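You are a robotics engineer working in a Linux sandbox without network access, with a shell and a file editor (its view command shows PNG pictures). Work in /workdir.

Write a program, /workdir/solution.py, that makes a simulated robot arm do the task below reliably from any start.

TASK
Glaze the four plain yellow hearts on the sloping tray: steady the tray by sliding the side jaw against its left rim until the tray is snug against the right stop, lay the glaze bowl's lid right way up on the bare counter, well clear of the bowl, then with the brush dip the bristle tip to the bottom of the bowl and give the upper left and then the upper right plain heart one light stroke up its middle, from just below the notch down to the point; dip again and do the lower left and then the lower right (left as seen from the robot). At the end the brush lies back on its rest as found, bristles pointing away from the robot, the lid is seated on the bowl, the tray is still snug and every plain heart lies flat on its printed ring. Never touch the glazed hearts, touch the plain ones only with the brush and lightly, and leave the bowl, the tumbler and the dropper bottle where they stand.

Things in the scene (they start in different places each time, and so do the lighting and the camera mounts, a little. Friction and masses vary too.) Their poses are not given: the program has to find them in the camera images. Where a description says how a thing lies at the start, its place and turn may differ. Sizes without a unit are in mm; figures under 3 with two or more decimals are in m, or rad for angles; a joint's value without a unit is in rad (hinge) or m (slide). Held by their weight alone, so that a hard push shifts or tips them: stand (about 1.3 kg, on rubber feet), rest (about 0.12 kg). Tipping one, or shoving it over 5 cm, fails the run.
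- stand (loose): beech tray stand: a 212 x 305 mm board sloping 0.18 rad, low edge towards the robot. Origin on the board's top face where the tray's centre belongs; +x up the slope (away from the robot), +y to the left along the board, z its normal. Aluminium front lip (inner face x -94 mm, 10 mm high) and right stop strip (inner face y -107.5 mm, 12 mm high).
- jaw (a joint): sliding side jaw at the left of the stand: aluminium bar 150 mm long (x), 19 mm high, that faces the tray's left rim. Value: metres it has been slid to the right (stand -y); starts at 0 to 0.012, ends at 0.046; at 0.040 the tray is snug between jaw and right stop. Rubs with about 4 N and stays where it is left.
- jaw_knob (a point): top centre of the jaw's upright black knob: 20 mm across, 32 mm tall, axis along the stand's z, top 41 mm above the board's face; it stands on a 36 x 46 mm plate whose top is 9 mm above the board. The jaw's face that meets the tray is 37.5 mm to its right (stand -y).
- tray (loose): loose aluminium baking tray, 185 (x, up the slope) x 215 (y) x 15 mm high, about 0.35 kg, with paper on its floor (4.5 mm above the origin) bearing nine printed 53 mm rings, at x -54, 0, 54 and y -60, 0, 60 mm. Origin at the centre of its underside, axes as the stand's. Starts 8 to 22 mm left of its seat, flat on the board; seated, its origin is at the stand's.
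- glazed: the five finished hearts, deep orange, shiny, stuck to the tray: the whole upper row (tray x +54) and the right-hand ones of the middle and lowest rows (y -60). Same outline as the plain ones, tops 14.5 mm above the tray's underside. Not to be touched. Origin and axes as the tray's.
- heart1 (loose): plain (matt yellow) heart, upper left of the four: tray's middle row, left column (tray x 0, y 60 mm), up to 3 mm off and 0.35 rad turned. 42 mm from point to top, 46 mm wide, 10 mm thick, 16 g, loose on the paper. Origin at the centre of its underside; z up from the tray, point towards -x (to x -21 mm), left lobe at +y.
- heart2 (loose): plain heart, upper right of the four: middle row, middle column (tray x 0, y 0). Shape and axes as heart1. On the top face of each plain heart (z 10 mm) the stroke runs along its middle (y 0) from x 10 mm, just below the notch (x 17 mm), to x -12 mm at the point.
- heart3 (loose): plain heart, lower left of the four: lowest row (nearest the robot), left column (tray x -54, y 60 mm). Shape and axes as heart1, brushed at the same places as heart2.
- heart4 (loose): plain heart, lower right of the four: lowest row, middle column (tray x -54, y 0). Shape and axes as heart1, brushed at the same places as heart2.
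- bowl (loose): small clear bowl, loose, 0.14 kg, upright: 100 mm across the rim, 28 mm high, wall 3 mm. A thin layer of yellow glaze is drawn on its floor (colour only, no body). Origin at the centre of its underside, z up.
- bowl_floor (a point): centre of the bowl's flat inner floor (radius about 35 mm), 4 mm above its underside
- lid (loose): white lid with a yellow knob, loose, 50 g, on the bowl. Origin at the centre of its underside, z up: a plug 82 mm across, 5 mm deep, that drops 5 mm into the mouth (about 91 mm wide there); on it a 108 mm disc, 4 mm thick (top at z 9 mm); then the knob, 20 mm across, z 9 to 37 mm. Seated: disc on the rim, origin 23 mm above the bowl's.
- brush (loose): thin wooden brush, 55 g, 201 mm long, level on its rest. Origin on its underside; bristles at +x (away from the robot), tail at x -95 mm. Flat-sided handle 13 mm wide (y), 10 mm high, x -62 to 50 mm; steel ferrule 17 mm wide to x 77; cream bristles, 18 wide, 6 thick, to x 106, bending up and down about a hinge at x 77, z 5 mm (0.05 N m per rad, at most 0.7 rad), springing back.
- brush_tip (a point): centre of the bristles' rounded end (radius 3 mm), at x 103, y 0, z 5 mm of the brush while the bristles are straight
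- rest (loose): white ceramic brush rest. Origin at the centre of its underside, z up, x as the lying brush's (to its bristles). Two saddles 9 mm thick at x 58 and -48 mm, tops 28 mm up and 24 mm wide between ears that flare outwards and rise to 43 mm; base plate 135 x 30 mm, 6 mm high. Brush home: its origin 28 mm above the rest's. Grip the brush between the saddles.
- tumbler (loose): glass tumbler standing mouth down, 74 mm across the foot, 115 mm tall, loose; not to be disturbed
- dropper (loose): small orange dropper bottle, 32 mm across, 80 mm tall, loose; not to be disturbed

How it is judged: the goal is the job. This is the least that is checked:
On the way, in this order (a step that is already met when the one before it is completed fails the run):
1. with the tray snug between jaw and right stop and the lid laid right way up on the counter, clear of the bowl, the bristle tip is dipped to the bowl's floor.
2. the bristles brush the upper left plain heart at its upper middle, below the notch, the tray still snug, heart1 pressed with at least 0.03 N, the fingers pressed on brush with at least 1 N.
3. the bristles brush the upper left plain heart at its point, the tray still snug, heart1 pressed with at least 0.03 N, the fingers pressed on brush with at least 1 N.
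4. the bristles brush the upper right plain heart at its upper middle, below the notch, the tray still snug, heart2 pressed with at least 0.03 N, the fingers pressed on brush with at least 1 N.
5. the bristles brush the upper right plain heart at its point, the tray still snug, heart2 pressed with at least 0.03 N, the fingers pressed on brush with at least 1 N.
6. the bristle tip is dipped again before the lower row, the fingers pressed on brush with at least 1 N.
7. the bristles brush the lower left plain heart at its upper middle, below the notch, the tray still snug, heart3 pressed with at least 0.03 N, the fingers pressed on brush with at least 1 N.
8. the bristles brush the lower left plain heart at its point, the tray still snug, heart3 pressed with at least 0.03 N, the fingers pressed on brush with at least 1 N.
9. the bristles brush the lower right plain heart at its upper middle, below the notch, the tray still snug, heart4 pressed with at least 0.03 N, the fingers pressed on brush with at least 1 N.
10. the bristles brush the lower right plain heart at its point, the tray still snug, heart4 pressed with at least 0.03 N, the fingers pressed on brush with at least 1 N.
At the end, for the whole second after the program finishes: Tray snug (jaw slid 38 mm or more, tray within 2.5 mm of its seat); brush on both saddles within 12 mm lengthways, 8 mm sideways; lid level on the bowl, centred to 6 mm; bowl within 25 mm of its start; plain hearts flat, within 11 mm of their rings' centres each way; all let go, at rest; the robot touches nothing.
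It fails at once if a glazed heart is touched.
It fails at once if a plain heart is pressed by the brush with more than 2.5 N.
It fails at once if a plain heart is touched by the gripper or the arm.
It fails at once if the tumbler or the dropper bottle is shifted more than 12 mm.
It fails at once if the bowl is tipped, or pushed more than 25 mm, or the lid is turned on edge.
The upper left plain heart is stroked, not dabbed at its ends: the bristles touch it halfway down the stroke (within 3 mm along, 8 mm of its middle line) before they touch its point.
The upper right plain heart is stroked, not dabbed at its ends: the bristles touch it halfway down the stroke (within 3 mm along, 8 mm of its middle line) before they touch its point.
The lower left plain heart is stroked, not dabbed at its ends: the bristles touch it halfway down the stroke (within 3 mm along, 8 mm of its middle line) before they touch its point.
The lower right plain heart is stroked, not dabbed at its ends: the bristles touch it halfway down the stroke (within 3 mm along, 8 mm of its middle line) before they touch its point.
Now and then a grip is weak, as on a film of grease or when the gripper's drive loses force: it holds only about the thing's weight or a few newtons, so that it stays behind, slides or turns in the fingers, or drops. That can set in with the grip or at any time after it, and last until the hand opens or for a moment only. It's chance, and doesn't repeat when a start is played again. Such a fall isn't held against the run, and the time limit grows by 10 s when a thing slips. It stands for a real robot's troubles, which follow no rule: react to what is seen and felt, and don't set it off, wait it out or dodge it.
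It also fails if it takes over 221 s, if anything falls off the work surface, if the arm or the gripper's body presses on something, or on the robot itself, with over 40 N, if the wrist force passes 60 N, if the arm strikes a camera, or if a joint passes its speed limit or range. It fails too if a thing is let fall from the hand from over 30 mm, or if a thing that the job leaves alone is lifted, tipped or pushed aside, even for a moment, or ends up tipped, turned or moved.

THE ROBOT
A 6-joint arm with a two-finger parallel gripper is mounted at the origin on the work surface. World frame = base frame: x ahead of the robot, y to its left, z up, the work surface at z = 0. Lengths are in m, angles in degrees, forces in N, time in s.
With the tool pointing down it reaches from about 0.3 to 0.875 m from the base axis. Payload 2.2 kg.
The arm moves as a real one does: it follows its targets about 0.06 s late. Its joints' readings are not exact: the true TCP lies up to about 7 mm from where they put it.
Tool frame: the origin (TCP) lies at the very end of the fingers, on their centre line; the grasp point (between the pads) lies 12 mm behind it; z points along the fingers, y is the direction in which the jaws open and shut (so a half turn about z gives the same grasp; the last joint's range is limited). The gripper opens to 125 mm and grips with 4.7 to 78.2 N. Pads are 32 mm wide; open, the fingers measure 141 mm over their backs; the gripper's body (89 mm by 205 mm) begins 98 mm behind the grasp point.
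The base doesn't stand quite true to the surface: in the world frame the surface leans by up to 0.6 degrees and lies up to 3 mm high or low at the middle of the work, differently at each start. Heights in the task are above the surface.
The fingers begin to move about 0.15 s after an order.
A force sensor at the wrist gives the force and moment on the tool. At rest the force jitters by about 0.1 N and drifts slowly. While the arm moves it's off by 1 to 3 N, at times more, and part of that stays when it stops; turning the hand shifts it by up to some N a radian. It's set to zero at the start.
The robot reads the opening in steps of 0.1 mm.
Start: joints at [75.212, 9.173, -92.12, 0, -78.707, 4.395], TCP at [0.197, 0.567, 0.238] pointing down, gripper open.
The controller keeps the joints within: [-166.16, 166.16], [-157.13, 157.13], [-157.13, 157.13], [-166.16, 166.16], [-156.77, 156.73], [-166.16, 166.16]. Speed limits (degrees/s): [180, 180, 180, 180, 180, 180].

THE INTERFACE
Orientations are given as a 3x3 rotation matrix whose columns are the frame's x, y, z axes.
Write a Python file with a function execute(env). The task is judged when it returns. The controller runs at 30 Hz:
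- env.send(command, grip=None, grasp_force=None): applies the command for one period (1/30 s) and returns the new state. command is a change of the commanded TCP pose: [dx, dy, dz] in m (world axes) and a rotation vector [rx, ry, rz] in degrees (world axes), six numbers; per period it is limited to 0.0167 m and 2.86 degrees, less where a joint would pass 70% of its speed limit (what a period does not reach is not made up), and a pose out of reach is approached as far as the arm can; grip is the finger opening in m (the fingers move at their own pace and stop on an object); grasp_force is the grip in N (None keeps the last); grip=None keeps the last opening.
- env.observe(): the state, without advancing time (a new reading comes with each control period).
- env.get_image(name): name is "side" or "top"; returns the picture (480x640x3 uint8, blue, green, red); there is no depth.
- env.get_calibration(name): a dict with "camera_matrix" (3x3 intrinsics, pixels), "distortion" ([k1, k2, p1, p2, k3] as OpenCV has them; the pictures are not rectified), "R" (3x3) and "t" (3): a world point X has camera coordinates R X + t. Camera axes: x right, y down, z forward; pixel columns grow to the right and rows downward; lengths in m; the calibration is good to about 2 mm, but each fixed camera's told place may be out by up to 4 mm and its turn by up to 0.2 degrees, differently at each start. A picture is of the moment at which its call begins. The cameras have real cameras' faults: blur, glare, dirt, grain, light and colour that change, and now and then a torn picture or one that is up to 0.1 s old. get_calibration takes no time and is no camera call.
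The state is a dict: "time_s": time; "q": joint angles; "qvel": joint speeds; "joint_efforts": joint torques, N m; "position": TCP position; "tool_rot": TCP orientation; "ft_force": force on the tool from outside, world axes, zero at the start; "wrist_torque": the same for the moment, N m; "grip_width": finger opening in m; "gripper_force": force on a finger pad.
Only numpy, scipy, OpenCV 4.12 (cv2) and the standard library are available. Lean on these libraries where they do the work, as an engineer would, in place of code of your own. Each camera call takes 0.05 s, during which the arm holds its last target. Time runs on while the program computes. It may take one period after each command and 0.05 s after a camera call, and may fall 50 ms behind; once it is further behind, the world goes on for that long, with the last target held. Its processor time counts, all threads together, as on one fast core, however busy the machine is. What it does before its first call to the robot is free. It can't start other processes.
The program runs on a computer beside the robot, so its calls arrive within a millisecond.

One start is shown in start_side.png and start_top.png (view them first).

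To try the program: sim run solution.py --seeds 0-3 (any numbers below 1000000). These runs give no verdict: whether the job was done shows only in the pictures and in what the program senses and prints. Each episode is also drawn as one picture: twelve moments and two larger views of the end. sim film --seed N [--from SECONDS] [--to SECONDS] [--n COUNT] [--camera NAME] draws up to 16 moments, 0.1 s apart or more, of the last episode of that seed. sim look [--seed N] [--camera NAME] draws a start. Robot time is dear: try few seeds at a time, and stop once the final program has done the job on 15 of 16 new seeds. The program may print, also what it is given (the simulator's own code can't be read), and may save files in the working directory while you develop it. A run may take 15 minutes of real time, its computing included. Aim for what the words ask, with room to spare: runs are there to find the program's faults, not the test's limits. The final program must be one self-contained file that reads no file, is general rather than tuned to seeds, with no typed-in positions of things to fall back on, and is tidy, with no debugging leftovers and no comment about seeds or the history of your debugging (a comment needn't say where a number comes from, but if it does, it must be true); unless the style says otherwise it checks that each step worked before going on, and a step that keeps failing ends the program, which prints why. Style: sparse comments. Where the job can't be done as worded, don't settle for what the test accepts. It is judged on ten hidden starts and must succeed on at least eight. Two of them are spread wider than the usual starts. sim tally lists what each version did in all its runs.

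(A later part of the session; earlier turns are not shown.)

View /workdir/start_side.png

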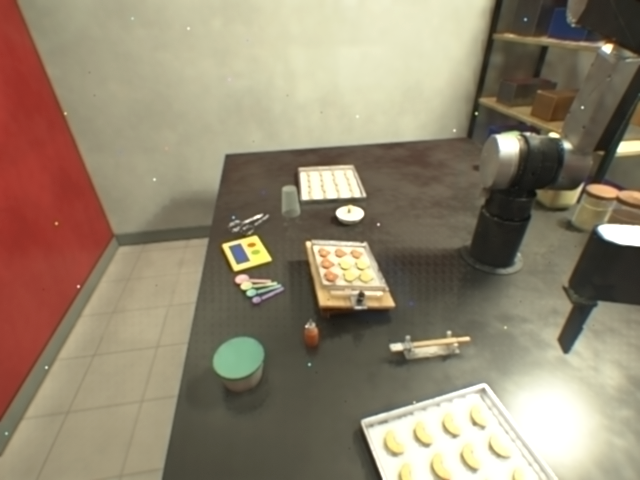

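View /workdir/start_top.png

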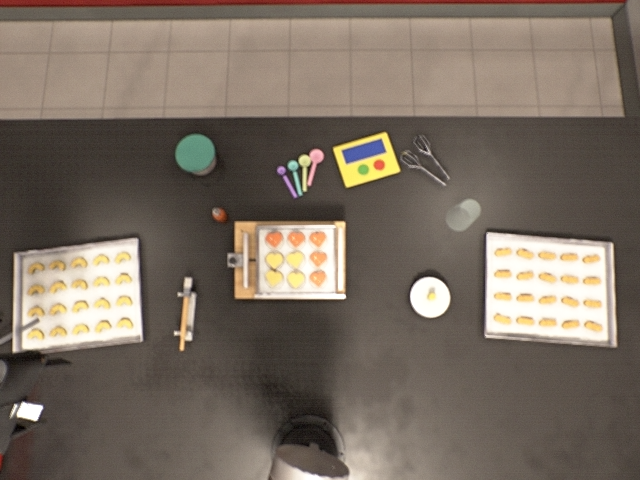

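```bash
cd /workdir; python3 - <<'E'
import pickle,numpy as np
L=pickle.load(open('data/run2.pkl','rb'))['L'];print([round(s['gripper_force'],3) for s in L if 48.8<s['time_s']<49.8]);print(sorted(set(round(s['gripper_force'],4) for s in L if 24<s['time_s']<26 or 42<s['time_s']<48)))
s=open('part1.py').read()
s=s.replace("STAND_HEIGHT = 48.0","STAND_HEIGHT = 54.0").replace("from scipy.optimize import least_squares\n","")
s=s.replace('''class Failed(Exception):
    """A step could not be completed."""
''','''class Failed(Exception):
    """One try at a step went wrong."""


class Slipped(Failed):
    """The thing in the hand has moved or is gone."""


class GaveUp(Exception):
    """A step keeps failing."""
''')
s=s.replace('''def heading(T):
    return np.arctan2(-T[0, 1], T[1, 1])
''','''def local(T, other):
    """Position of the pose `other` in the frame T."""
    return (inv(T) @ other)[:3, 3]


def pitch_of(T):
    return np.arctan2(-T[2, 0], T[0, 0])
''').replace("from scipy.spatial","from numpy.linalg import inv, norm\nfrom scipy.spatial").replace("np.linalg.norm","norm")
a=s.index("def fit(")
s=s[:a]+'''def fit(cameras, model, start, steps, focus=None, rounds=3, **options):
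    """Adjust a model's parameters until it looks like the pictures; steps are about a third of a pixel.

    The drawn model changes in jumps, which stalls line searches, so this takes plain Gauss-Newton steps.
    """
    values, steps = np.array(start, float), np.array(steps, float)
    for _ in range(rounds):
        parts = model(*values)
        patches = [Patch(c, parts, focus(*values) if focus else parts, **options) for c in cameras]
        for patch in patches:
            patch.reweigh(parts)

        def residual(v):
            drawn = model(*v)
            return np.concatenate([p.residual(drawn) for p in patches])

        for _ in range(3):
            J = np.array([residual(values + d) - residual(values - d) for d in np.diag(steps)]).T / 2
            update = np.linalg.lstsq(J, -residual(values), rcond=None)[0]
            values = values + steps * update / max(1, np.abs(update).max() / 3)
            if np.abs(update).max() < 0.1:
                break
    return values
'''
s=s.replace("hidden=(), backdrop=None,","hidden=(), on_backdrop=False,").replace('''        if backdrop is not None:
            self.ground = np.c_[self.ground, backdrop[window][self.mask] / 255]''','''        if on_backdrop:
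            self.ground = np.c_[self.ground, camera.backdrop[window][self.mask] / 255]''').replace("self.image = None","self.image = self.backdrop = None")
s=s.replace("self.colours = np.linalg.solve","colours = np.linalg.solve").replace("A @ self.colours","A @ colours").replace('''
    def colour(self, name):
        return self.colours[self.names[name]]
''','')
s=s.replace('''BOWL = [("bowl", np.vstack([prism(circle(0, 0, 38), 0), prism(circle(0, 0, 50), 28)]))]''','''BOWL = [("rim", prism(circle(0, 0, 50, 40), 28)), ("inside", prism(circle(0, 0, 45, 40), 28)),
        ("glaze", prism(circle(0, 0, 35, 40), 5))]
FINGERS = [("finger", prism(rect(-16, 16, s * 6.5, s * 14.5), 0, -110)) for s in (1, -1)]''')
open('part1.py','w').write(s)
E
cat > part2.py <<'E'


def find_stand(top):
    """Stand x, y, yaw, the tray's gap to its seat and the jaw's travel."""
    plan = Plan(top, STAND_HEIGHT + HEART_TOP)
    hearts = plan.template(tray_model(RINGS), {"glazed": 1.0, "plain": 0.7}, 84, 96)
    score, x, y, yaw = max((*plan.peak(plan.match(plan.warmth, hearts, yaw)), yaw)
                           for yaw in np.arange(-0.72, 0.73, 0.06))
    if score < 0.5:
        raise Failed("the tray of hearts is not to be seen")
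    x, y, _ = apply(pose(x, y, 0, yaw), (HEART_TOP * SLOPE, -15, 0))
    return fit_stand(top, (x, y, yaw, 15, 6))


def fit_stand(top, start):
    return fit([top], stand_model, start, (1, 1, 0.008, 1, 1))


def fit_hearts(top, tray, hearts):
    """x, y and turn of each plain heart on the tray."""
    hearts = list(hearts)
    for i in range(len(hearts)):
        def model(*heart):
            return placed(tray, tray_model(hearts[:i] + [heart] + hearts[i + 1:]))

        def focus(x, y, _):
            return [("", apply(tray, prism(circle(x, y, 24), HEART_TOP)))]

        hearts[i] = fit([top], model, hearts[i], (1, 1, 0.08), focus, margin=2, by_warmth=True)
    return np.array(hearts)


def align_side(side, tray, hearts):
    """Shift the side camera so that it agrees with the top camera about the hearts."""
    def moved(right, down):
        return shifted(tray, (right, down) @ side.R[:2])

    shift = fit([side], lambda *s: placed(moved(*s), tray_model(hearts)), (0, 0), (1, 1),
                lambda *s: [("", apply(moved(*s), prism(rect(-76, 76, -78, 84), HEART_TOP)))],
                margin=1, by_warmth=True)
    side.t = side.t + (*shift, 0)


def find_lid(top, height):
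    """Centre of the lid, supposing its underside is at the given height."""
    plan = Plan(top, height + 8)
    white = plan.bgr.min(2)
    disc = plan.template(LID[:1], {"disc": 1.0}, 66, 66)
    contrast = cv2.filter2D(white, -1, disc / disc.sum() - (1 - disc) / (1 - disc).sum())
    match = plan.match(white, disc)
    score, x, y = plan.peak(np.where(match > 0.6, match * contrast, 0))
    if score < 15:
        raise Failed("the lid is not to be seen")
    return fit([top], lambda x, y: placed(pose(x, y, height), LID), (x, y), (1, 1))


def fit_bowl(top, near):
    return fit([top], lambda x, y: placed(pose(x, y), BOWL), near, (1, 1), rounds=4, margin=3)


def resting_model(x, y, yaw):
    return placed(pose(x, y, 0, yaw), REST) + placed(pose(x, y, BRUSH_HOME, yaw), BRUSH)


def find_rest(top, side, allowed):
    """x, y and yaw of the rest with the brush on it."""
    shape = Plan.template(BRUSH, {"wood": 0.8, "ferrule": 0.7, "bristles": 1.0}, 120, 21)
    wood = Plan.template(BRUSH, {"wood": 1.0, "bristles": 0.1}, 120, 21)
    plans = [Plan(camera, BRUSH_HOME + 5) for camera in (top, side)]
    found = []
    for yaw in np.arange(-0.9, 0.91, 0.075):
        above, aside = (p.match(p.light, shape, yaw) + p.match(cv2.blur(p.warmth, (3, 3)), wood, yaw) for p in plans)
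        found.append((*Plan.peak((above + cv2.dilate(aside, np.ones((5, 7)))) * allowed / 4), yaw))
    score, *place = max(found)
    if score < 0.3:
        raise Failed("the brush is not to be seen")
    return fit([top], resting_model, place, (1, 1, 0.01))


def bare_counter(top, radius, allowed, wish):
    """The place nearest to the wished one with nothing on the counter within the radius."""
    bgr = cv2.GaussianBlur(Plan(top, 0).bgr, (0, 0), 1.3)
    edges = cv2.morphologyEx(bgr, cv2.MORPH_GRADIENT, np.ones((3, 3))).max(2) > 24
    room = cv2.distanceTransform((~edges).astype(np.uint8), cv2.DIST_L2, 5) * Plan.CELL
    reach = Plan.distance((0, 0))
    allowed = allowed & (reach > 340) & (reach < 700) & (Plan.GRID[..., 0] > 200)
    cost = Plan.distance(wish) + 8 * np.maximum(radius - room, 0)
    return np.array(Plan.peak(np.where(allowed, -cost, -np.inf))[1:])


def change(camera):
    """The picture less its backdrop."""
    gain = np.median((camera.image[::8, ::8] + 8) / (camera.backdrop[::8, ::8] + 8), axis=(0, 1))
    return cv2.GaussianBlur(camera.image - np.minimum(camera.backdrop * gain, 255), (0, 0), 0.7)


def brush_evidence(camera, difference, poses):
    """For each pose, how strongly a thin line of the brush's length shows there in a difference picture."""
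    xs = np.r_[np.linspace(-90, 100, 24), -112, -103, 114, 123]
    axis = np.c_[xs, 0 * xs, 0 * xs + 5, 0 * xs + 1]
    uv = camera.project((poses @ axis.T).transpose(0, 2, 1)[..., :3]).astype(np.float32)
    along = uv[:, -1:] - uv[:, :1]
    across = 5.5 * along[..., ::-1] * np.float32([1, -1]) / norm(along, axis=2, keepdims=True)
    middle, left, right = (cv2.remap(difference, uv + s * across, None, cv2.INTER_LINEAR) for s in (0, 1, -1))
    ridge = np.maximum(((middle - left) * (middle - right)).sum(2), 0) ** 0.25
    return ridge[:, :24].mean(1) - 0.2 * ridge[:, 24:].mean(1)


def about_grip(x, z, pitch):
    """A shift of the brush between the pads and a turn about the place where it is gripped."""
    return pose(GRIP_X + x, 0, 5 + z, 0, pitch) @ pose(-GRIP_X, 0, -5)


SLIPS = np.array([(x, z, p) for x in range(-48, 49, 4) for z in range(-18, 19, 3) for p in np.arange(-1.5, 1.01, 0.05)])
SLIP_POSES = np.array([about_grip(*slip) for slip in SLIPS])


def see_held_brush(side, tool, brush):
    """How the brush lies relative to where it is expected, as arguments of about_grip."""
    evidence = brush_evidence(side, change(side), brush @ SLIP_POSES)
    near = (np.abs(SLIPS) < (5, 7, 0.06)).all(1)
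    best = np.argmax(evidence * np.where(near, 1.15, 1.0))
    return fit([side], lambda *slip: placed(brush @ about_grip(*slip), BRUSH), SLIPS[best], (1, 1, 0.015),
               hidden=placed(tool, FINGERS), on_backdrop=True)


def find_fallen_brush(top, side, home):
    """Pose of a brush that has left its rest and lies somewhere else."""
    differences = [change(top), change(side)]
    for camera, difference in zip((top, side), differences):
        gone = cv2.convexHull(camera.project(apply(home, prism(rect(-100, 111, -12, 12), -2, 12))).astype(np.int32))
        cv2.fillConvexPoly(difference, gone, (0, 0, 0))
    strength = Plan.sample(top, norm(differences[0], axis=2), 25)
    strength = strength - cv2.blur(strength, (15, 15))
    cells = Plan.GRID.reshape(-1, 2)[np.argsort(strength, axis=None)[-1200:]]
    found = []
    for yaw in np.arange(-np.pi / 2, np.pi / 2, 0.06):
        poses = np.tile(pose(0, 0, 20, yaw), (len(cells), 1, 1))
        poses[:, :2, 3] = cells
        evidence = brush_evidence(top, differences[0], poses)
        found.append((evidence.max(), *cells[np.argmax(evidence)], yaw))
    score, x, y, yaw = max(found)
    if score < 2.5:
        raise Failed("the fallen brush is not to be seen")

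    ray = np.array([x, y, 20]) + top.R.T @ top.t
    guesses = [(*(np.array([x, y, 20]) + ray * (z - 20) / ray[2]), yaw + turn, pitch)
               for z in range(-3, 100, 3) for pitch in np.arange(-0.5, 0.51, 0.05) for turn in (-0.04, 0, 0.04)]
    poses = np.array([pose(*guess) for guess in guesses])
    x, y, z, yaw, pitch = guesses[np.argmax(sum(brush_evidence(c, d, poses) for c, d in zip((top, side), differences)))]

    def model(*place):
        return placed(pose(*place), BRUSH)

    def misfit(place):
        region = model(x, y, z, yaw, pitch)
        return sum(np.log(norm(Patch(c, region, region, on_backdrop=True).misfit(model(*place)))) for c in (top, side))

    starts = [(x, y, z, yaw, pitch), (*apply(pose(x, y, z, yaw, pitch), (11, 0, 0)), yaw + np.pi, -pitch)]
    return pose(*min((fit([top, side], model, s, (1, 1, 1, 0.01, 0.015), on_backdrop=True) for s in starts), key=misfit))
E
python3 - <<'E'
s=open('/workdir/part1.py').read()
s=s.replace('''        points = np.dstack([self.GRID, np.full(self.GRID.shape[:2], height)])
        self.bgr = cv2.remap(camera.image, camera.project(points).astype(np.float32), None, cv2.INTER_LINEAR,
                             borderMode=cv2.BORDER_REPLICATE)
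        self.light, self.warmth = self.bgr.mean(2), warmth(self.bgr)
''','''        self.bgr = self.sample(camera, camera.image, height)
        self.light, self.warmth = self.bgr.mean(2), warmth(self.bgr)

    @classmethod
    def sample(cls, camera, image, height):
        uv = camera.project(np.dstack([cls.GRID, np.full(cls.GRID.shape[:2], height)]))
        return cv2.remap(image, uv.astype(np.float32), None, cv2.INTER_LINEAR, borderMode=cv2.BORDER_REPLICATE)
''')
s=s.replace("PLAIN = [(0, 60), (0, 0), (-54, 60), (-54, 0)]","RINGS = [(0, 60, 0), (0, 0, 0), (-54, 60, 0), (-54, 0, 0)]").replace("tray_model([(x, y, 0) for x, y in PLAIN])","tray_model(RINGS)").replace("TIP = (103","GRIP_X = 8.0\nTIP = (103")
open('/workdir/part1.py','w').write(s)
E
cat > part3.py <<'E'


# ---------------------------------------------------------------- motion

def tool_down(frame):
    """The tool pose that points along a frame's -z and shares its x."""
    return frame @ np.diag([1.0, -1.0, -1.0, 1.0])


def elbow_has_room(tool):
    """False where the wrist would come so near the shoulder that the elbow folds to its limit."""
    return norm(apply(tool, (0, 0, -422)) - (0, 0, 348)) > 320


class Arm:
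    """Cartesian moves in the camera's frame; offset is the true position less the reading."""
    RATE = 30

    def __init__(self, env):
        self.env = env
        self.state = env.observe()
        self.offset = np.zeros(3)
        self.opening, self.force = 125.0, 20.0
        self.held_width = None
        self.target = self.pose

    @property
    def pose(self):
        T = np.eye(4)
        T[:3, :3], T[:3, 3] = self.state["tool_rot"], 1000 * np.array(self.state["position"]) + self.offset
        return T

    @property
    def width(self):
        return 1000 * self.state["grip_width"]

    @property
    def wrench(self):
        return np.r_[self.state["ft_force"], self.state["wrist_torque"]]

    def set_offset(self, offset):
        self.target = shifted(self.target, offset - self.offset)
        self.offset = offset

    def step(self, T):
        turn = Rotation.from_matrix(T[:3, :3] @ self.target[:3, :3].T).as_rotvec(degrees=True)
        self.state = self.env.send(np.r_[(T[:3, 3] - self.target[:3, 3]) / 1000, turn],
                                   grip=self.opening / 1000, grasp_force=self.force)
        self.target = T
        if self.held_width and self.width < 0.5 * self.held_width:
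            self.held_width = None
            raise Slipped("it slid out of the fingers")

    def wait(self, seconds):
        """Hold still and return the mean wrench."""
        readings = []
        for _ in range(round(seconds * self.RATE)):
            self.step(self.target)
            readings.append(self.wrench)
        return np.mean(readings, 0)

    def move(self, goal, speed=420.0):
        """A smooth straight move; returns the wrenches felt on the way."""
        start = self.target
        shift = goal[:3, 3] - start[:3, 3]
        turn = Rotation.from_matrix(goal[:3, :3] @ start[:3, :3].T).as_rotvec()
        length, angle = norm(shift), norm(turn)
        seconds = max(1.5 * length / speed, np.sqrt(6 * length / 1200), 1.5 * angle / 1.2, np.sqrt(6 * angle / 5))
        n = int(seconds * self.RATE) + 1
        readings = [self.wrench]
        for u in np.arange(1, n + 1) / n:
            u = u * u * (3 - 2 * u)
            T = shifted(start, u * shift)
            T[:3, :3] = Rotation.from_rotvec(u * turn).as_matrix() @ start[:3, :3]
            self.step(T)
            readings.append(self.wrench)
            if norm(self.wrench[:3]) > norm(readings[0][:3]) + 15:
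                self.move(self.pose)
                raise Failed("the hand ran into something")
        return np.array(readings)

    def shift(self, offset, speed=420.0):
        return self.move(shifted(self.target, offset), speed)

    def reach(self, goal):
        """Move through free space and take out what error remains."""
        self.move(goal)
        for _ in range(3):
            self.wait(0.3)
            error = inv(goal) @ self.pose
            if norm(error[:3, 3]) < 1.2 and Rotation.from_matrix(error[:3, :3]).magnitude() < 0.007:
                return
            self.target = self.pose
            self.move(goal)
        if norm(error[:3, 3]) > 4:
            raise Failed(f"the arm cannot reach {goal[:3, 3].round()}")

    def rise(self, height):
        if self.target[2, 3] < height - 3:
            self.shift(UP * (height - self.target[2, 3]))

    def travel(self, goal, height, via=()):
        """Rise to a safe height, cross over and come down to the goal."""
        self.rise(height)
        for waypoint in via:
            self.move(waypoint)
        if goal[2, 3] < height - 3:
            self.move(shifted(goal, UP * (height - goal[2, 3])))
        self.reach(goal)

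    def probe(self, direction, distance, limit=1.5, speed=10.0):
        """Creep along a direction until something resists; the pose there, or None.

        Empty fingers feel a touch on their pads well before the wrist does.
        """
        self.wait(0.1)
        zero = self.wait(0.17)
        empty = self.state["gripper_force"] < 0.02
        start, before = self.target, 0.0
        for s in np.arange(0, distance, speed / self.RATE):
            self.step(shifted(start, s * direction))
            push = (zero - self.wrench)[:3] @ direction
            if min(push, before) > limit or push > limit + 2 or (empty and self.state["gripper_force"] > 0.02):
                contact = self.pose
                self.step(shifted(self.target, -0.1 * speed * direction))
                return contact
            before = push
        return None

    def touch(self, direction, distance, what, **options):
        contact = self.probe(direction, distance, **options)
        if contact is None:
            raise Failed(f"{what} is not where it was seen")
        return contact

    def bend_bristles(self, direction, distance, stiffness, force):
        """Creep until the bristles press with about the given force; how far they are then bent, or None."""
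        self.wait(0.3)
        start, travel, push = self.target, [], []
        for s in np.r_[np.zeros(10), np.arange(0, distance, 7.0 / self.RATE)]:
            self.step(shifted(start, s * direction))
            travel.append(self.pose[:3, 3] @ direction)
            push.append(-self.wrench[:3] @ direction)
            if len(push) < 16:
                continue
            # The force is noisy, so fit the whole record with a flat line that turns into the bristles' ramp.
            depths = np.arange(0, 10, 0.25)
            excess = push - stiffness * np.maximum(np.array(travel) - travel[-1] + depths[:, None], 0)
            depth = depths[np.argmin(excess.var(1))]
            if depth * stiffness > force or np.mean(push[-2:]) - np.mean(push[:10]) > 1.3:
                return depth + self.target[:3, 3] @ direction - travel[-1]
        return None

    def fingers(self, opening, force=20.0, wait=True):
        self.opening, self.force, self.held_width = opening, force, None
        if wait:
            self.wait(0.3)
            for _ in range(40):
                before = self.width
                self.wait(0.1)
                if abs(self.width - before) < 0.15:
                    break

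    def grasp(self, size, force, what):
        """Feel for the thing between the open fingers, centre on it and close."""
        goal = self.target
        across, play = goal[:3, 1], (self.width - size) / 2
        contact = self.touch(across, 2 * play, what, speed=9.0)
        miss = local(goal, contact)[1] - play
        self.set_offset(self.offset - miss * across)
        self.move(shifted(goal, 0.4 * across))
        self.fingers(0, force)
        if abs(self.width - size) > 0.3 * size:
            self.fingers(size + 24)
            raise Failed(f"the fingers did not close on {what}")
        self.held_width = size
E
cat > part4.py <<'E'


# ---------------------------------------------------------------- the job

class Job:
    PARK = tool_down(pose(190, 520, 220, 1.0))
    CLEAR = 165.0
    STROKE_ANGLE = 0.7
    STROKE_DEPTH = 4.5
    DIP_PITCH = 0.8

    def __init__(self, env):
        self.top, self.side = Camera(env, "top"), Camera(env, "side")
        self.arm = Arm(env)
        self.offsets = {}
        self.hold = None
        self.brush_is_home = True

    def run(self):
        self.attempt("finding the things", self.survey)
        self.attempt("steadying the tray", self.steady_tray)
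        self.attempt("opening the bowl", self.open_bowl)
        for row in ((0, 1), (2, 3)):
            self.attempt("dipping", self.dip)
            for i in row:
                self.attempt(f"stroking heart {i + 1}", self.stroke, i)
        self.attempt("putting the brush back", self.return_brush)
        self.attempt("closing the bowl", self.close_bowl)
        self.check_tray()

    def attempt(self, name, step, *args):
        for _ in range(4):
            try:
                return step(*args)
            except Failed as trouble:
                print(f"{self.arm.state['time_s']:.1f} s, {name}: {trouble}")
                if self.hold is not None and isinstance(trouble, Slipped):
                    self.grip_is_sound = False
        raise GaveUp(f"{name} keeps failing")

    def at(self, station):
        """Use the arm's offset as felt at a station, or failing that at the stand."""
        self.arm.set_offset(self.offsets.get(station, self.offsets.get("stand", np.zeros(3))))

    def go(self, goal, height=CLEAR):
        """Travel with empty fingers, keeping away from the arm's own base."""
        a, b = self.arm.target[:2, 3], goal[:2, 3]
        nearest = a + (b - a) * np.clip(-a @ (b - a) / max((b - a) @ (b - a), 1), 0, 1)
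        via = []
        if norm(nearest) < min(310, norm(a) - 5, norm(b) - 5):
            via = [tool_down(pose(*(360 * nearest / norm(nearest)), height))]
        self.arm.travel(goal, height, via)

    def look(self):
        """Take the arm out of the way and take both pictures."""
        if norm(local(self.PARK, self.arm.target)) > 80:
            if self.arm.width > 5 and self.arm.opening == 0:
                self.arm.fingers(44)
            self.go(self.PARK)
        self.top.shoot(8)
        self.side.shoot(5)

    def survey(self):
        self.look()
        self.stand = find_stand(self.top)
        self.lid = self.bowl = find_lid(self.top, LID_SEAT)
        clear = (Plan.distance(self.stand) > 150) & (Plan.distance((0, 0)) < 800)
        self.rest = find_rest(self.top, self.side, clear)
        self.home = pose(*self.rest[:2], BRUSH_HOME, self.rest[2])
        clear = (Plan.distance(self.bowl) > 165) & (Plan.distance(self.stand) > 235) & (Plan.distance(self.rest) > 200)
        self.lid_place = bare_counter(self.top, 80, clear, self.bowl - (165, 0))
        self.lid_yaw = np.arctan2(self.bowl[1], self.bowl[0])

    # ---- the tray

    def steady_tray(self):
        arm = self.arm
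        stand = stand_pose(*self.stand[:3])
        x, y, z = stand[:3, :3].T
        knob = stand @ pose(0, KNOB_Y - self.stand[4])
        arm.fingers(0, 40, wait=False)
        self.go(tool_down(knob @ pose(z=57)))
        height = local(knob, arm.touch(-z, 32, "the jaw's knob"))[2]
        arm.set_offset(arm.offset + (41 - height) * z)
        for waypoint in ((0, 0, 49), (0, 35, 49), (0, 35, 14)):
            arm.move(tool_down(knob @ pose(*waypoint)))
        arm.wait(0.2)
        zero = arm.wait(0.2)
        arm.touch(-y, 34, "the jaw's knob")
        arm.touch(-z, 10, "the jaw's plate")
        stopped = self.push_jaw(y, JAW_SNUG - self.stand[4] + 9, zero)
        felt = self.feel_knob(stand)

        self.look()
        self.stand = fit_stand(self.top, (*self.stand[:3], 0, JAW_SNUG))
        gap, jaw = self.stand[3:]
        if gap > (3.5 if stopped else 1.0) or jaw < JAW_SNUG - (5 if stopped else 2):
            self.stand = fit_stand(self.top, self.stand)
            raise Failed(f"the tray is not snug (gap {gap:.1f} mm, jaw at {jaw:.1f} mm)")
        self.tray = stand_pose(*self.stand[:3]) @ pose(0, gap)
        self.hearts = fit_hearts(self.top, self.tray, RINGS)
        align_side(self.side, self.tray, self.hearts)
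        self.offsets["stand"] = arm.offset + apply(self.tray, (0, KNOB_Y - JAW_SNUG, 41)) - felt

    def push_jaw(self, left, distance, zero):
        """Slide the jaw until it stops, bearing down on it: unloaded, the stand slides as easily as the jaw."""
        arm = self.arm
        ahead = np.cross(left, UP)

        def bear(advance):
            force = (arm.wrench - zero)[:3]
            give = UP * np.clip(0.025 * (force[2] - 24), -0.3, 0.3) + ahead * 0.025 * (force @ ahead)
            arm.step(shifted(arm.target, give - advance * left))
            return force @ left

        for _ in range(24):
            bear(0)
        start = arm.pose[:3, 3] @ left
        stopped = False
        for _ in range(round(3 * distance) + 30):
            stopped = bear(1 / 3) > 8.0
            if stopped or start - arm.pose[:3, 3] @ left > distance:
                break
        # The loaded arm is sprung; letting its target come to where it is unloads it without a jerk.
        for _ in range(2):
            arm.move(arm.pose, speed=12.0)
            arm.wait(0.1)
        return stopped

    def feel_knob(self, stand):
        """Top centre of the knob, felt from its left and from its front."""
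        arm = self.arm
        x, y, z = stand[:3, :3].T
        arm.shift(3 * z + 2 * y, speed=20.0)
        arm.shift(12 * z + 2 * y)
        left = local(stand, arm.touch(-y, 14, "the jaw's knob", speed=7.0))[1] - 18
        for waypoint in ((0, left + 24, 26), (-43, left + 24, 26), (-43, left, 26)):
            arm.move(tool_down(stand @ pose(*waypoint)))
        front = local(stand, arm.touch(x, 34, "the jaw's knob"))[0] + 26
        arm.shift(-8 * x)
        return apply(stand, (front, left, 41))

    def check_tray(self):
        stand = fit_stand(self.top, self.stand)
        hearts = fit_hearts(self.top, stand_pose(*stand[:3]) @ pose(0, stand[3]), self.hearts)
        if stand[3] - self.stand[3] > 2.5:
            raise GaveUp("the tray is no longer snug")
        if np.abs(hearts - RINGS)[:, :2].max() > 10:
            raise GaveUp("a plain heart has left its ring")

    # ---- the lid

    def see_lid(self):
        """Look for the lid, which may lie on the bowl, lean on it or lie on the counter."""
        self.look()
        self.lid = find_lid(self.top, LID_SEAT)
        self.lid = find_lid(self.top, self.lid_height())

    def lid_height(self):
        return float(np.interp(norm(self.lid - self.bowl), (50, 105), (LID_SEAT, 0)))

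    def move_lid(self, place, height):
        arm = self.arm
        if arm.held_width:
            arm.fingers(46)
        lid = pose(*self.lid, self.lid_height(), self.lid_yaw)
        off_centre = norm(self.lid - self.bowl)
        askew = 6 < off_centre < 110
        self.at("bowl")
        arm.fingers(0, wait=False)
        self.go(tool_down(lid @ pose(z=60 if askew else 48)))
        error = 37 - local(lid, arm.touch(-UP, 46 if askew else 24, "the lid's knob"))[2]
        arm.set_offset(arm.offset + error * UP)
        arm.move(tool_down(lid @ pose(z=43)))
        arm.fingers(44)
        arm.move(tool_down(lid @ pose(z=20 if askew else 14)), speed=80.0)
        arm.grasp(20, 25, "the lid's knob")
        if not askew:
            self.offsets.setdefault("bowl", arm.offset)

        grip = local(lid, arm.target)[2]
        arm.shift(UP * (LID_SEAT + 32 - lid[2, 3]), speed=120.0)
        self.at("bowl")
        arm.move(tool_down(pose(*place, LID_SEAT + 32 + grip, self.lid_yaw)), speed=200.0)
        arm.reach(tool_down(pose(*place, height + grip + 20, self.lid_yaw)))
        arm.touch(-UP, 34, "the lid's place", speed=12.0)
        arm.fingers(46)

    def try_moving_lid(self, place, height):
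        """Whatever happens on the way, look where the lid has ended up."""
        try:
            self.move_lid(place, height)
        finally:
            self.see_lid()

    def open_bowl(self):
        if norm(self.lid - self.bowl) < 140:
            self.try_moving_lid(self.lid_place, 0)
        if norm(self.lid - self.bowl) < 140:
            raise Failed("the lid is not clear of the bowl")
        self.bowl = fit_bowl(self.top, self.bowl)
        for camera in (self.top, self.side):
            camera.backdrop = camera.image

    def close_bowl(self):
        if 12 < norm(self.lid - self.bowl) < 110:
            self.try_moving_lid(self.lid_place, 0)
        if norm(self.lid - self.bowl) > 110:
            self.bowl = fit_bowl(self.top, self.bowl)
        if norm(self.lid - self.bowl) > 3.3:
            self.try_moving_lid(self.bowl, LID_SEAT)
        if norm(self.lid - self.bowl) > 3.3:
            raise Failed(f"the lid is {norm(self.lid - self.bowl):.1f} mm off the bowl's centre")

    # ---- holding the brush

    def pick_brush(self, brush, tilt, depth, margin):
        """Find the handle's top by touch, then grip with the TCP the given depth below its axis."""
        arm = self.arm
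        normal = brush[:3, 2]
        grip = tool_down(pose(GRIP_X, 0, 5, 0, -tilt) @ pose(z=-depth))
        feeler = tool_down(pose(GRIP_X, 0, 10, 0, -tilt) @ pose(16 if tilt else 0))
        arm.fingers(0, wait=False)
        self.go(shifted(brush @ feeler, margin * normal))
        error = (brush @ feeler - arm.touch(-normal, 2 * margin, "the brush"))[:3, 3] @ normal
        arm.set_offset(arm.offset + error * normal)
        arm.shift(6 * normal)
        arm.fingers(38)
        arm.move(brush @ grip, speed=60.0)
        arm.grasp(13, 45, "the brush")
        self.hold = self.first_hold = inv(grip)
        self.grip_is_sound, self.brush_is_home = True, False
        self.sightings = []

    def tool_for(self, brush):
        return brush @ inv(self.hold)

    def tool_for_tip(self, tip):
        return self.tool_for(tip @ pose(*-np.array(TIP)))

    def see_hold(self):
        """Look at the brush in the fingers and update the hold; True if it has slipped."""
        arm = self.arm
        self.side.shoot(5)
        slip = see_held_brush(self.side, arm.pose, arm.pose @ self.hold)
        slipped = (np.abs(slip) > (6 if self.sightings else 12, 8, 0.06)).any()
        self.sightings = [slip] if slipped else self.sightings + [slip]
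        self.hold = self.hold @ about_grip(*(slip / min(len(self.sightings), 2)))
        return slipped or arm.state["gripper_force"] < 0.3 * arm.force

    def check_hold(self):
        if self.see_hold():
            raise Slipped("the brush has moved in the fingers")

    def carry(self, goal, height=CLEAR):
        """Carry the brush; a long way leads round the front of the stand, not over the hearts."""
        arm = self.arm
        via = []
        here, there = (local(self.tray, T)[1] for T in (arm.target, goal))
        if abs(here - there) > 130:
            front = max(self.tray[0, 3] - 185, 310)
            for across in np.clip((here, there), -150, 190):
                waypoint = self.tool_for(pose(pitch=0.45))
                waypoint[:3, 3] = front, self.tray[1, 3] + across, height
                via.append(waypoint)
        arm.travel(goal, height, via)

    def lay_on_rest(self):
        """Put the held brush on its rest; False if it sits too badly in the fingers for that."""
        arm = self.arm
        self.at("rest")
        for lift in (55, 50):
            tool = self.tool_for(self.home)
            tilt = np.arcsin(tool[:3, 2] @ self.home[:3, 0])
            if not (elbow_has_room(shifted(tool, 25 * tool[:3, 2])) and -0.5 < tilt < 0.8
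                    and -12 < local(self.home, tool)[0] < 32):
                return False
            if norm(local(arm.target, tool)) > 80:
                self.carry(shifted(tool, lift * UP))
            else:
                arm.reach(shifted(tool, lift * UP))
            if not self.see_hold():
                break
        arm.reach(shifted(self.tool_for(self.home), 20 * UP))
        contact = arm.touch(-UP, 32, "the rest", limit=1.0, speed=11.0)
        seated = abs(local(self.home, contact @ self.hold)[2]) < 8
        arm.fingers(38)
        self.hold, self.brush_is_home = None, seated
        return True

    def lay_on_counter(self):
        """Lower a badly held brush on to bare counter with a light grip, so that it pivots flat."""
        arm = self.arm
        clear = (Plan.distance(self.stand) > 250) & (Plan.distance(self.rest) > 150) & (Plan.distance(self.lid) > 170)
        place = bare_counter(self.top, 115, clear, self.rest[:2] - (160, 0))
        level = pose(*place, 0, np.arctan2(place[1], place[0]))
        tilts = [t for t in np.arange(-0.4, 0.45, 0.05) if elbow_has_room(tool_down(level @ pose(pitch=-t)))]
        tilt = min(tilts, key=lambda t: abs(pitch_of(tool_down(pose(pitch=-t)) @ self.hold)))
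        tool = tool_down(level @ pose(pitch=-tilt))
        lowest = min(apply(tool @ self.hold, [(-95, 0, 0), (106, 0, 0)])[:, 2].min(), -8)
        self.carry(shifted(tool, (14 - lowest) * UP))
        arm.force = 5.0
        arm.probe(-UP, 24 - lowest, limit=5.0, speed=15.0)
        arm.fingers(38)
        self.hold = None

    def put_brush_down(self):
        arm = self.arm
        if not arm.held_width:
            self.hold = None
            return
        arm.rise(self.CLEAR)
        if not self.grip_is_sound:
            self.see_hold()
        if not self.lay_on_rest():
            self.lay_on_counter()

    def see_brush_home(self):
        """Look whether the brush lies on its rest; returns its pose if it lies elsewhere."""
        self.look()
        shift = fit([self.top], lambda *s: placed(self.home @ pose(z=-BRUSH_HOME), REST)
                    + placed(self.home @ pose(s[0], s[1], 0, s[2]), BRUSH), (0, 0, 0), (1, 1, 0.01))
        self.shift = shift
        self.brush_is_home = True

    def bring_brush_home(self):
        """From wherever the brush is, in the hand or fallen, to its rest."""
        if self.hold is not None:
            self.put_brush_down()
        if self.brush_is_home:
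            return
        fallen = self.see_brush_home()

    def take_brush(self):
        if self.hold is not None and self.grip_is_sound and self.arm.held_width:
            return
        self.bring_brush_home()
        tilt = next((t for t in np.arange(0.44, 0.1, -0.04)
                     if elbow_has_room(self.home @ tool_down(pose(GRIP_X, 0, -6, 0, -t)))), 0.1)
        self.at("rest")
        self.pick_brush(self.home, tilt, 12, 12)
        self.offsets["rest"] = self.arm.offset
        self.arm.shift(55 * UP, speed=120.0)
        self.arm.wait(0.2)
        self.check_hold()

    def return_brush(self):
        self.bring_brush_home()
        self.see_brush_home()

    # ---- glazing

    def dip(self):
        arm = self.arm
        self.take_brush()
        floor = pose(*self.bowl, 7, self.lid_yaw / 2, self.DIP_PITCH)
        self.at("bowl")
        self.carry(self.tool_for_tip(shifted(floor, 45 * UP)))
        self.check_hold()
        arm.move(self.tool_for_tip(shifted(floor, 11 * UP)), speed=100.0)
        depth = arm.bend_bristles(-UP, 25, 0.14, 0.65)
        height = apply(arm.target @ self.hold, TIP)[2] + (depth or 0) - floor[2, 3]
        arm.wait(0.3)
        arm.shift(50 * UP, speed=150.0)
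        arm.wait(0.2)
        self.check_hold()
        if depth is None:
            raise Slipped("the bristles met no firm floor in the bowl")
        if height > 10:
            raise Failed("the brush was stopped above the bowl's floor")

    def stroke(self, i):
        arm = self.arm
        self.take_brush()
        self.at("stand")
        x, y, turn = self.hearts[i]
        face = self.tray @ pose(x, y, HEART_TOP, np.clip(turn, -0.35, 0.35))
        along, across, normal = face[:3, :3].T

        def above(height):
            return self.tool_for_tip(face @ pose(9, 0, 3 + height, 0, self.STROKE_ANGLE))

        self.carry(above(28), min(above(28)[2, 3], self.CLEAR) if abs(local(face, arm.target)[1]) < 110 else self.CLEAR)
        self.check_hold()
        arm.move(above(11), speed=80.0)
        depth = arm.bend_bristles(-normal, 24, 0.105, 0.5)
        if depth is None:
            arm.shift(40 * normal, speed=100.0)
            raise Slipped("the bristles met no firm heart")
        arm.shift((depth - self.STROKE_DEPTH) * normal, speed=20.0)
        arm.wait(0.1)
        # Bent, the bristles reach 3 mm further: their tip runs from x 12 to -16 on the heart.
        felt = arm.shift(-28 * along, speed=28.0)
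        arm.wait(0.15)
        arm.shift(32 * normal, speed=80.0)
        arm.wait(0.3)
        free = arm.wait(0.3)
        drag = (free - felt[len(felt) // 2:].mean(0))[3:] @ across
        self.check_hold()
        if drag < 0.01:
            raise Failed("the bristles were not felt on the heart")


def execute(env):
    try:
        Job(env).run()
    except GaveUp as reason:
        print(f"stopped: {reason}")
    else:
        print("done")
E
cat > dev.py <<'E'

import pickle as _pk, time as _tm, traceback as _tb, sys as _sys
np.set_printoptions(precision=2,suppress=True,linewidth=200)
_execute=execute;_G={}
class _Rec:
    def __init__(s,env): s.e=env;s.L=[];s.S=[]
    def __getattr__(s,k): return getattr(s.e,k)
    def send(s,*a,**k):
        r=s.e.send(*a,**k);s.L.append(r);return r
def _snap(j,tag,top=True,**k):
    _G['r'].S.append(dict(tag=tag,t=j.arm.state['time_s'],top=j.top.image.astype(np.uint8) if top else None,side=j.side.image.astype(np.uint8),pose=j.arm.pose,side_t=j.side.t.copy(),**k))
def _spy(cls,name,fn):
    f=getattr(cls,name) if cls else globals()[name]
    def g(*a,**k):
        r=f(*a,**k);fn(r,*a);return r
    setattr(cls,name,g) if cls else globals().__setitem__(name,g)
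_T=lambda:'%.1f'%(_G['r'].L[-1]['time_s'] if _G['r'].L else 0)
_A=lambda x:np.array(x,float)
_spy(Job,'look',lambda r,j:(_G.update(j=j),_snap(j,'look')))
_spy(Job,'survey',lambda r,j:print(_T(),'stand',j.stand,'lid',j.lid,'rest',j.rest,'place',j.lid_place))
_spy(Job,'push_jaw',lambda r,*a:print(_T(),'stopped',r))
_spy(Job,'steady_tray',lambda r,j:print(_T(),'stand',j.stand,'off',j.offsets['stand'],'hearts',(j.hearts-RINGS).ravel()))
_spy(Job,'see_lid',lambda r,j:print(_T(),'lid',j.lid,'bowl',j.bowl,'off',j.offsets.get('bowl')))
_spy(Job,'pick_brush',lambda r,j,*a:print(_T(),'picked',j.arm.offset,a[1:]))
def _h(r,side,tool,brush):
    _snap(_G['j'],'held',False,brush=brush,slip=r);_G.setdefault('sl',[]).append('%s:%s'%(_T(),(r*[1,1,57.3]).round(1)))
_spy(None,'see_held_brush',_h)
def _b(r,arm,d,*a):
    j=_G['j'];tip=apply(arm.target@j.hold,TIP);h=tip[2]-7 if d[2]==-1 else apply(inv(j.tray),tip)[2]-17.5
    print(_T(),'bend',r and round(r,1),'surface err',r and round(h+r,1),' '.join(_G.pop('sl',[])))
_spy(Arm,'bend_bristles',_b)
def _ch(r,j):
    l=_sys._getframe(2).f_locals
    if 'drag' in l: print('      drag %.3f'%l['drag'],'Fn %.2f'%((l['felt'][len(l['felt'])//2:].mean(0)-l['free'])[:3]@l['normal']))
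_spy(Job,'check_hold',_ch)
_spy(Job,'return_brush',lambda r,j:print(_T(),'returned',getattr(j,'shift',None),' '.join(_G.pop('sl',[]))))
def _ct(r,j): print('end hearts moved',(fit_hearts(j.top,j.tray,j.hearts)-j.hearts).ravel(),'stand',fit_stand(j.top,j.stand)-j.stand,'rest',fit([j.top],resting_model,j.rest,(1,1,.01))-j.rest)
_spy(Job,'check_tray',_ct)
def execute(env):
    r=_G['r']=_Rec(env)
    try: _execute(r)
    except Exception: print(_tb.format_exc())
    finally:
        print(' '.join(_G.pop('sl',[])))
        q=np.array([s['q'] for s in r.L]);print('q3 min %.0f q6 %.0f %.0f'%(q[:,2].min(),q[:,5].min(),q[:,5].max()))
        f='/workdir/data/r_%d.pkl'%(_tm.time()*1000);print(f)
        _pk.dump(dict(L=r.L,S=r.S,top_cal=env.get_calibration('top'),side_cal=env.get_calibration('side')),open(f,'wb'))
E
cat > t1.py <<'E'
import pickle,time,sys
exec(''.join(open(f'part{k}.py').read() for k in (1,2,3,4)))
np.set_printoptions(precision=2,suppress=True,linewidth=190)
class Env:
    def __init__(s,i): s.d=pickle.load(open(f'data/s{i}.pkl','rb'));s.k=0
    def get_calibration(s,n): return s.d[n+'_cal']
    def get_image(s,n): s.k+=1;return s.d[n][s.k%8]
    def observe(s): return s.d['s']
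def overlay(cam,parts,c,w,h,k=5):
    u=cam.project(np.array(c,float)).astype(int)-[w//2,h//2]
    im=cv2.resize(cv2.getRectSubPix(np.clip(cam.image,0,255).astype(np.uint8),(w,h),(float(u[0]+(w-1)/2),float(u[1]+(h-1)/2))),None,fx=k,fy=k,interpolation=cv2.INTER_CUBIC)
    for n,p in parts:
        if 'side' in n: continue
        cv2.polylines(im,[cv2.convexHull(np.rint((cam.project(p)-u+.5)*k-.5).astype(np.int32))],True,(255,60,0),1)
    return im
class REnv:
    def __init__(s,i): s.d=pickle.load(open(f'data/run{i}.pkl','rb'))
    def get_calibration(s,n): return s.d[n+'_cal']
def load(i):
    e=REnv(i);top,side=Camera(e,'top'),Camera(e,'side')
    for s in e.d['S']:
        if s['top'] is not None: top.image=s['top'].astype(np.float32)
        side.image=s['side'].astype(np.float32);side.t=s['side_t'];yield s,top,side
E
cat > t9.py <<'E'
exec(open('t1.py').read())
for i in range(12):
    j=Job(Env(i));t=time.process_time();j.survey();t=time.process_time()-t
    tray=stand_pose(*j.stand[:3])@pose(0,j.stand[3]);H=fit_hearts(j.top,tray,RINGS);t0=j.side.t;align_side(j.side,tray,H)
    print(i,round(t,1),j.stand,j.rest,j.lid_place-j.bowl,(j.side.t-t0)[:2],(H-RINGS).ravel())
hold=inv(tool_down(pose(5,0,5,0,-.44)@pose(0,0,-12)))
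for i in (2,3):
    for s,top,side in load(i):
        if s['tag']=='start': l=find_lid(top,23)
        if s['tag']=='open': side.backdrop=side.image;print(fit_bowl(top,l)-l)
        if s['tag'][:3] in('lif','lev','pit','bow','hov','bac'):
            t=time.process_time();print(s['tag'],see_held_brush(side,s['pose'],s['pose']@hold)*[1,1,57.3],see_held_brush(side,s['pose'],s['pose']@hold@inv(about_grip(15,4,-.6)))*[1,1,57.3],time.process_time()-t)
E
export OMP_NUM_THREADS=1 OPENBLAS_NUM_THREADS=1; python3 t9.py
```

```text
[0.0, 0.0, 0.0, 0.0, 0.0, 0.0, 0.0, 0.0, 0.0, 0.012, 0.004, 0.008, 0.007, 0.013, 0.059, 0.062, 0.068, 0.02, 0.077, 0.065, 0.05, 0.049, 0.067, 0.116, 0.115, 0.092, 0.092, 0.0, 0.0, 0.0]
[0.0]
0 2.1 [471.35  31.87  -0.19  15.2    6.31] [386.12 296.72  -0.  ] [-165.79    1.5 ] [2.72 0.89] [ 4.7   1.4   0.28 -1.91  1.34  0.2   1.45 -0.89 -0.34 -1.31  1.6   0.06]
1 1.9 [591.77 117.     0.18  20.08   3.77] [367.02 377.44  -0.33] [-165.84   -0.65] [-4.41  0.16] [-2.62  0.57 -0.08  1.48 -1.78 -0.26  0.47 -2.18  0.17 -0.3   0.02  0.35]
2 2.0 [581.55 -80.95  -0.16   7.21   8.85] [424.97 260.58   0.02] [-167.02    0.67] [-2.03  7.83] [ 0.53  2.58 -0.08  0.18  2.34  0.26  0.83  2.05 -0.16 -0.94  5.32 -0.12]
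3 2.0 [558.59 -16.89   0.04  13.25   4.07] [449.02 406.36  -0.13] [-167.77   -1.5 ] [1.24 4.68] [-3.57 -0.76 -0.05 -1.09  1.27 -0.12  0.15  1.24 -0.33  2.71 -0.79  0.28]
4 1.8 [558.77  17.33  -0.17  21.49  -2.59] [487.04 396.98  -0.01] [-167.73   -0.37] [-4.15  2.02] [ 1.57  1.68  0.    3.04  2.98  0.38  3.92 -2.04  0.14  4.6   1.27  0.02]
5 2.5 [584.31  27.02  -0.09  11.72   5.97] [484.87 257.12   0.2 ] [-167.94    0.43] [-2.23  5.  ] [ 5.14 -0.2  -0.08  4.42  1.5  -0.09  1.69  0.4   0.01 -0.58  2.4   0.1 ]
6 2.4 [570.79 100.23  -0.05  18.54   2.61] [430.65 410.69   0.32] [-165.01    0.55] [-2.18  0.63] [-1.   -3.83 -0.34  4.62  1.9  -0.27 -0.26  2.02  0.08 -0.66 -2.15  0.17]
7 2.4 [606.31 -50.42  -0.11   8.42  13.68] [429.98 295.93  -0.1 ] [-166.06    1.34] [-3.16  3.38] [-1.6  -1.89 -0.19 -1.52  0.54  0.35  0.86 -0.29 -0.19 -2.65 -0.07 -0.29]
8 2.4 [544.5  -51.87   0.11  17.09   4.1 ] [483.76 362.21  -0.01] [-165.19    1.01] [ 0.45 -2.44] [ 1.7  -1.65 -0.21 -1.06  1.95 -0.14  2.55  1.08  0.28 -1.09 -0.32 -0.34]
9 2.3 [590.19  41.35   0.11  17.85   6.29] [428.8  374.59  -0.28] [-167.77    0.28] [2.23 8.32] [ 1.55 -1.7  -0.38  3.1   0.78 -0.1   2.13 -3.71 -0.27  3.08  3.03  0.29]
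10 2.0 [567.75 -48.55  -0.14  18.25   5.79] [470.41 378.94  -0.25] [-166.29    0.63] [1.22 3.61] [ 3.79  0.84  0.09  1.71  1.08 -0.26  2.13 -2.5  -0.27  2.12 -1.54  0.01]
11 2.7 [460.64 -97.41  -0.19  12.48   0.18] [375.98 408.64   0.1 ] [-165.97   -0.06] [-10.52   3.42] [ 4.16 -0.23  0.14  3.09 -0.08  0.13  4.33  2.1   0.44  2.93  1.22 -0.12]
[-0.98 -0.39]
lifted [ 0.   -6.43 -0.65] [ 18.64  -1.33 -35.03] 0.3435747710000001
level [-1.46 -5.93 -0.47] [ 17.1   -1.6  -34.93] 0.2869115440000023
pitched [-1.09 -6.94 -0.06] [ 18.21  -2.75 -34.17] 0.3083536549999977
bowl [ 0.15 -7.25 -0.1 ] [ 18.91  -2.18 -34.36] 0.30945263699999614
hover0 [ 0.48 -6.2   0.52] [ 19.25  -0.75 -33.81] 0.28770745199999936
hover1 [-3.02 -5.12 -1.02] [ 15.61  -1.76 -35.5 ] 0.3191060159999992
hover2 [-0.34 -4.29 -0.13] [ 17.24   0.28 -34.44] 0.2890294499999939
hover3 [ 0.3  -4.28  0.3 ] [ 17.49   0.31 -34.26] 0.3164362609999998
back [ 0.08 -6.14 -0.71] [ 34.49 -16.42 -32.8 ] 0.30261728899999696
[-1.04 -1.33]
lifted [  0.67 -11.69   0.23] [ 41.98 -21.67 -30.52] 0.35846529599999855
level [-1.37 -9.21  3.93] [ 19.3   -4.34 -30.39] 0.3112692540000026
pitched [-2.88 -8.57  3.97] [ 17.75  -4.86 -30.01] 0.31980100000000533
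bowl [-4.64 -8.56  4.35] [-22.36  18.57  23.45] 0.3052461340000008
hover0 [-0.98 -8.1   4.17] [ 18.5   -3.5  -30.16] 0.33863217799999745
hover1 [-1.6  -8.2   3.44] [ 18.3   -3.74 -31.03] 0.32591777500000063
hover2 [-0.57 -7.74  3.87] [ 19.    -2.77 -30.51] 0.3121983059999991
hover3 [-1.63 -8.39  3.15] [ 18.72  -4.38 -31.61] 0.32792189399999927
back [  0.85 -12.79   2.56] [ 49.11 -12.86 -27.82] 0.3363381250000046
```

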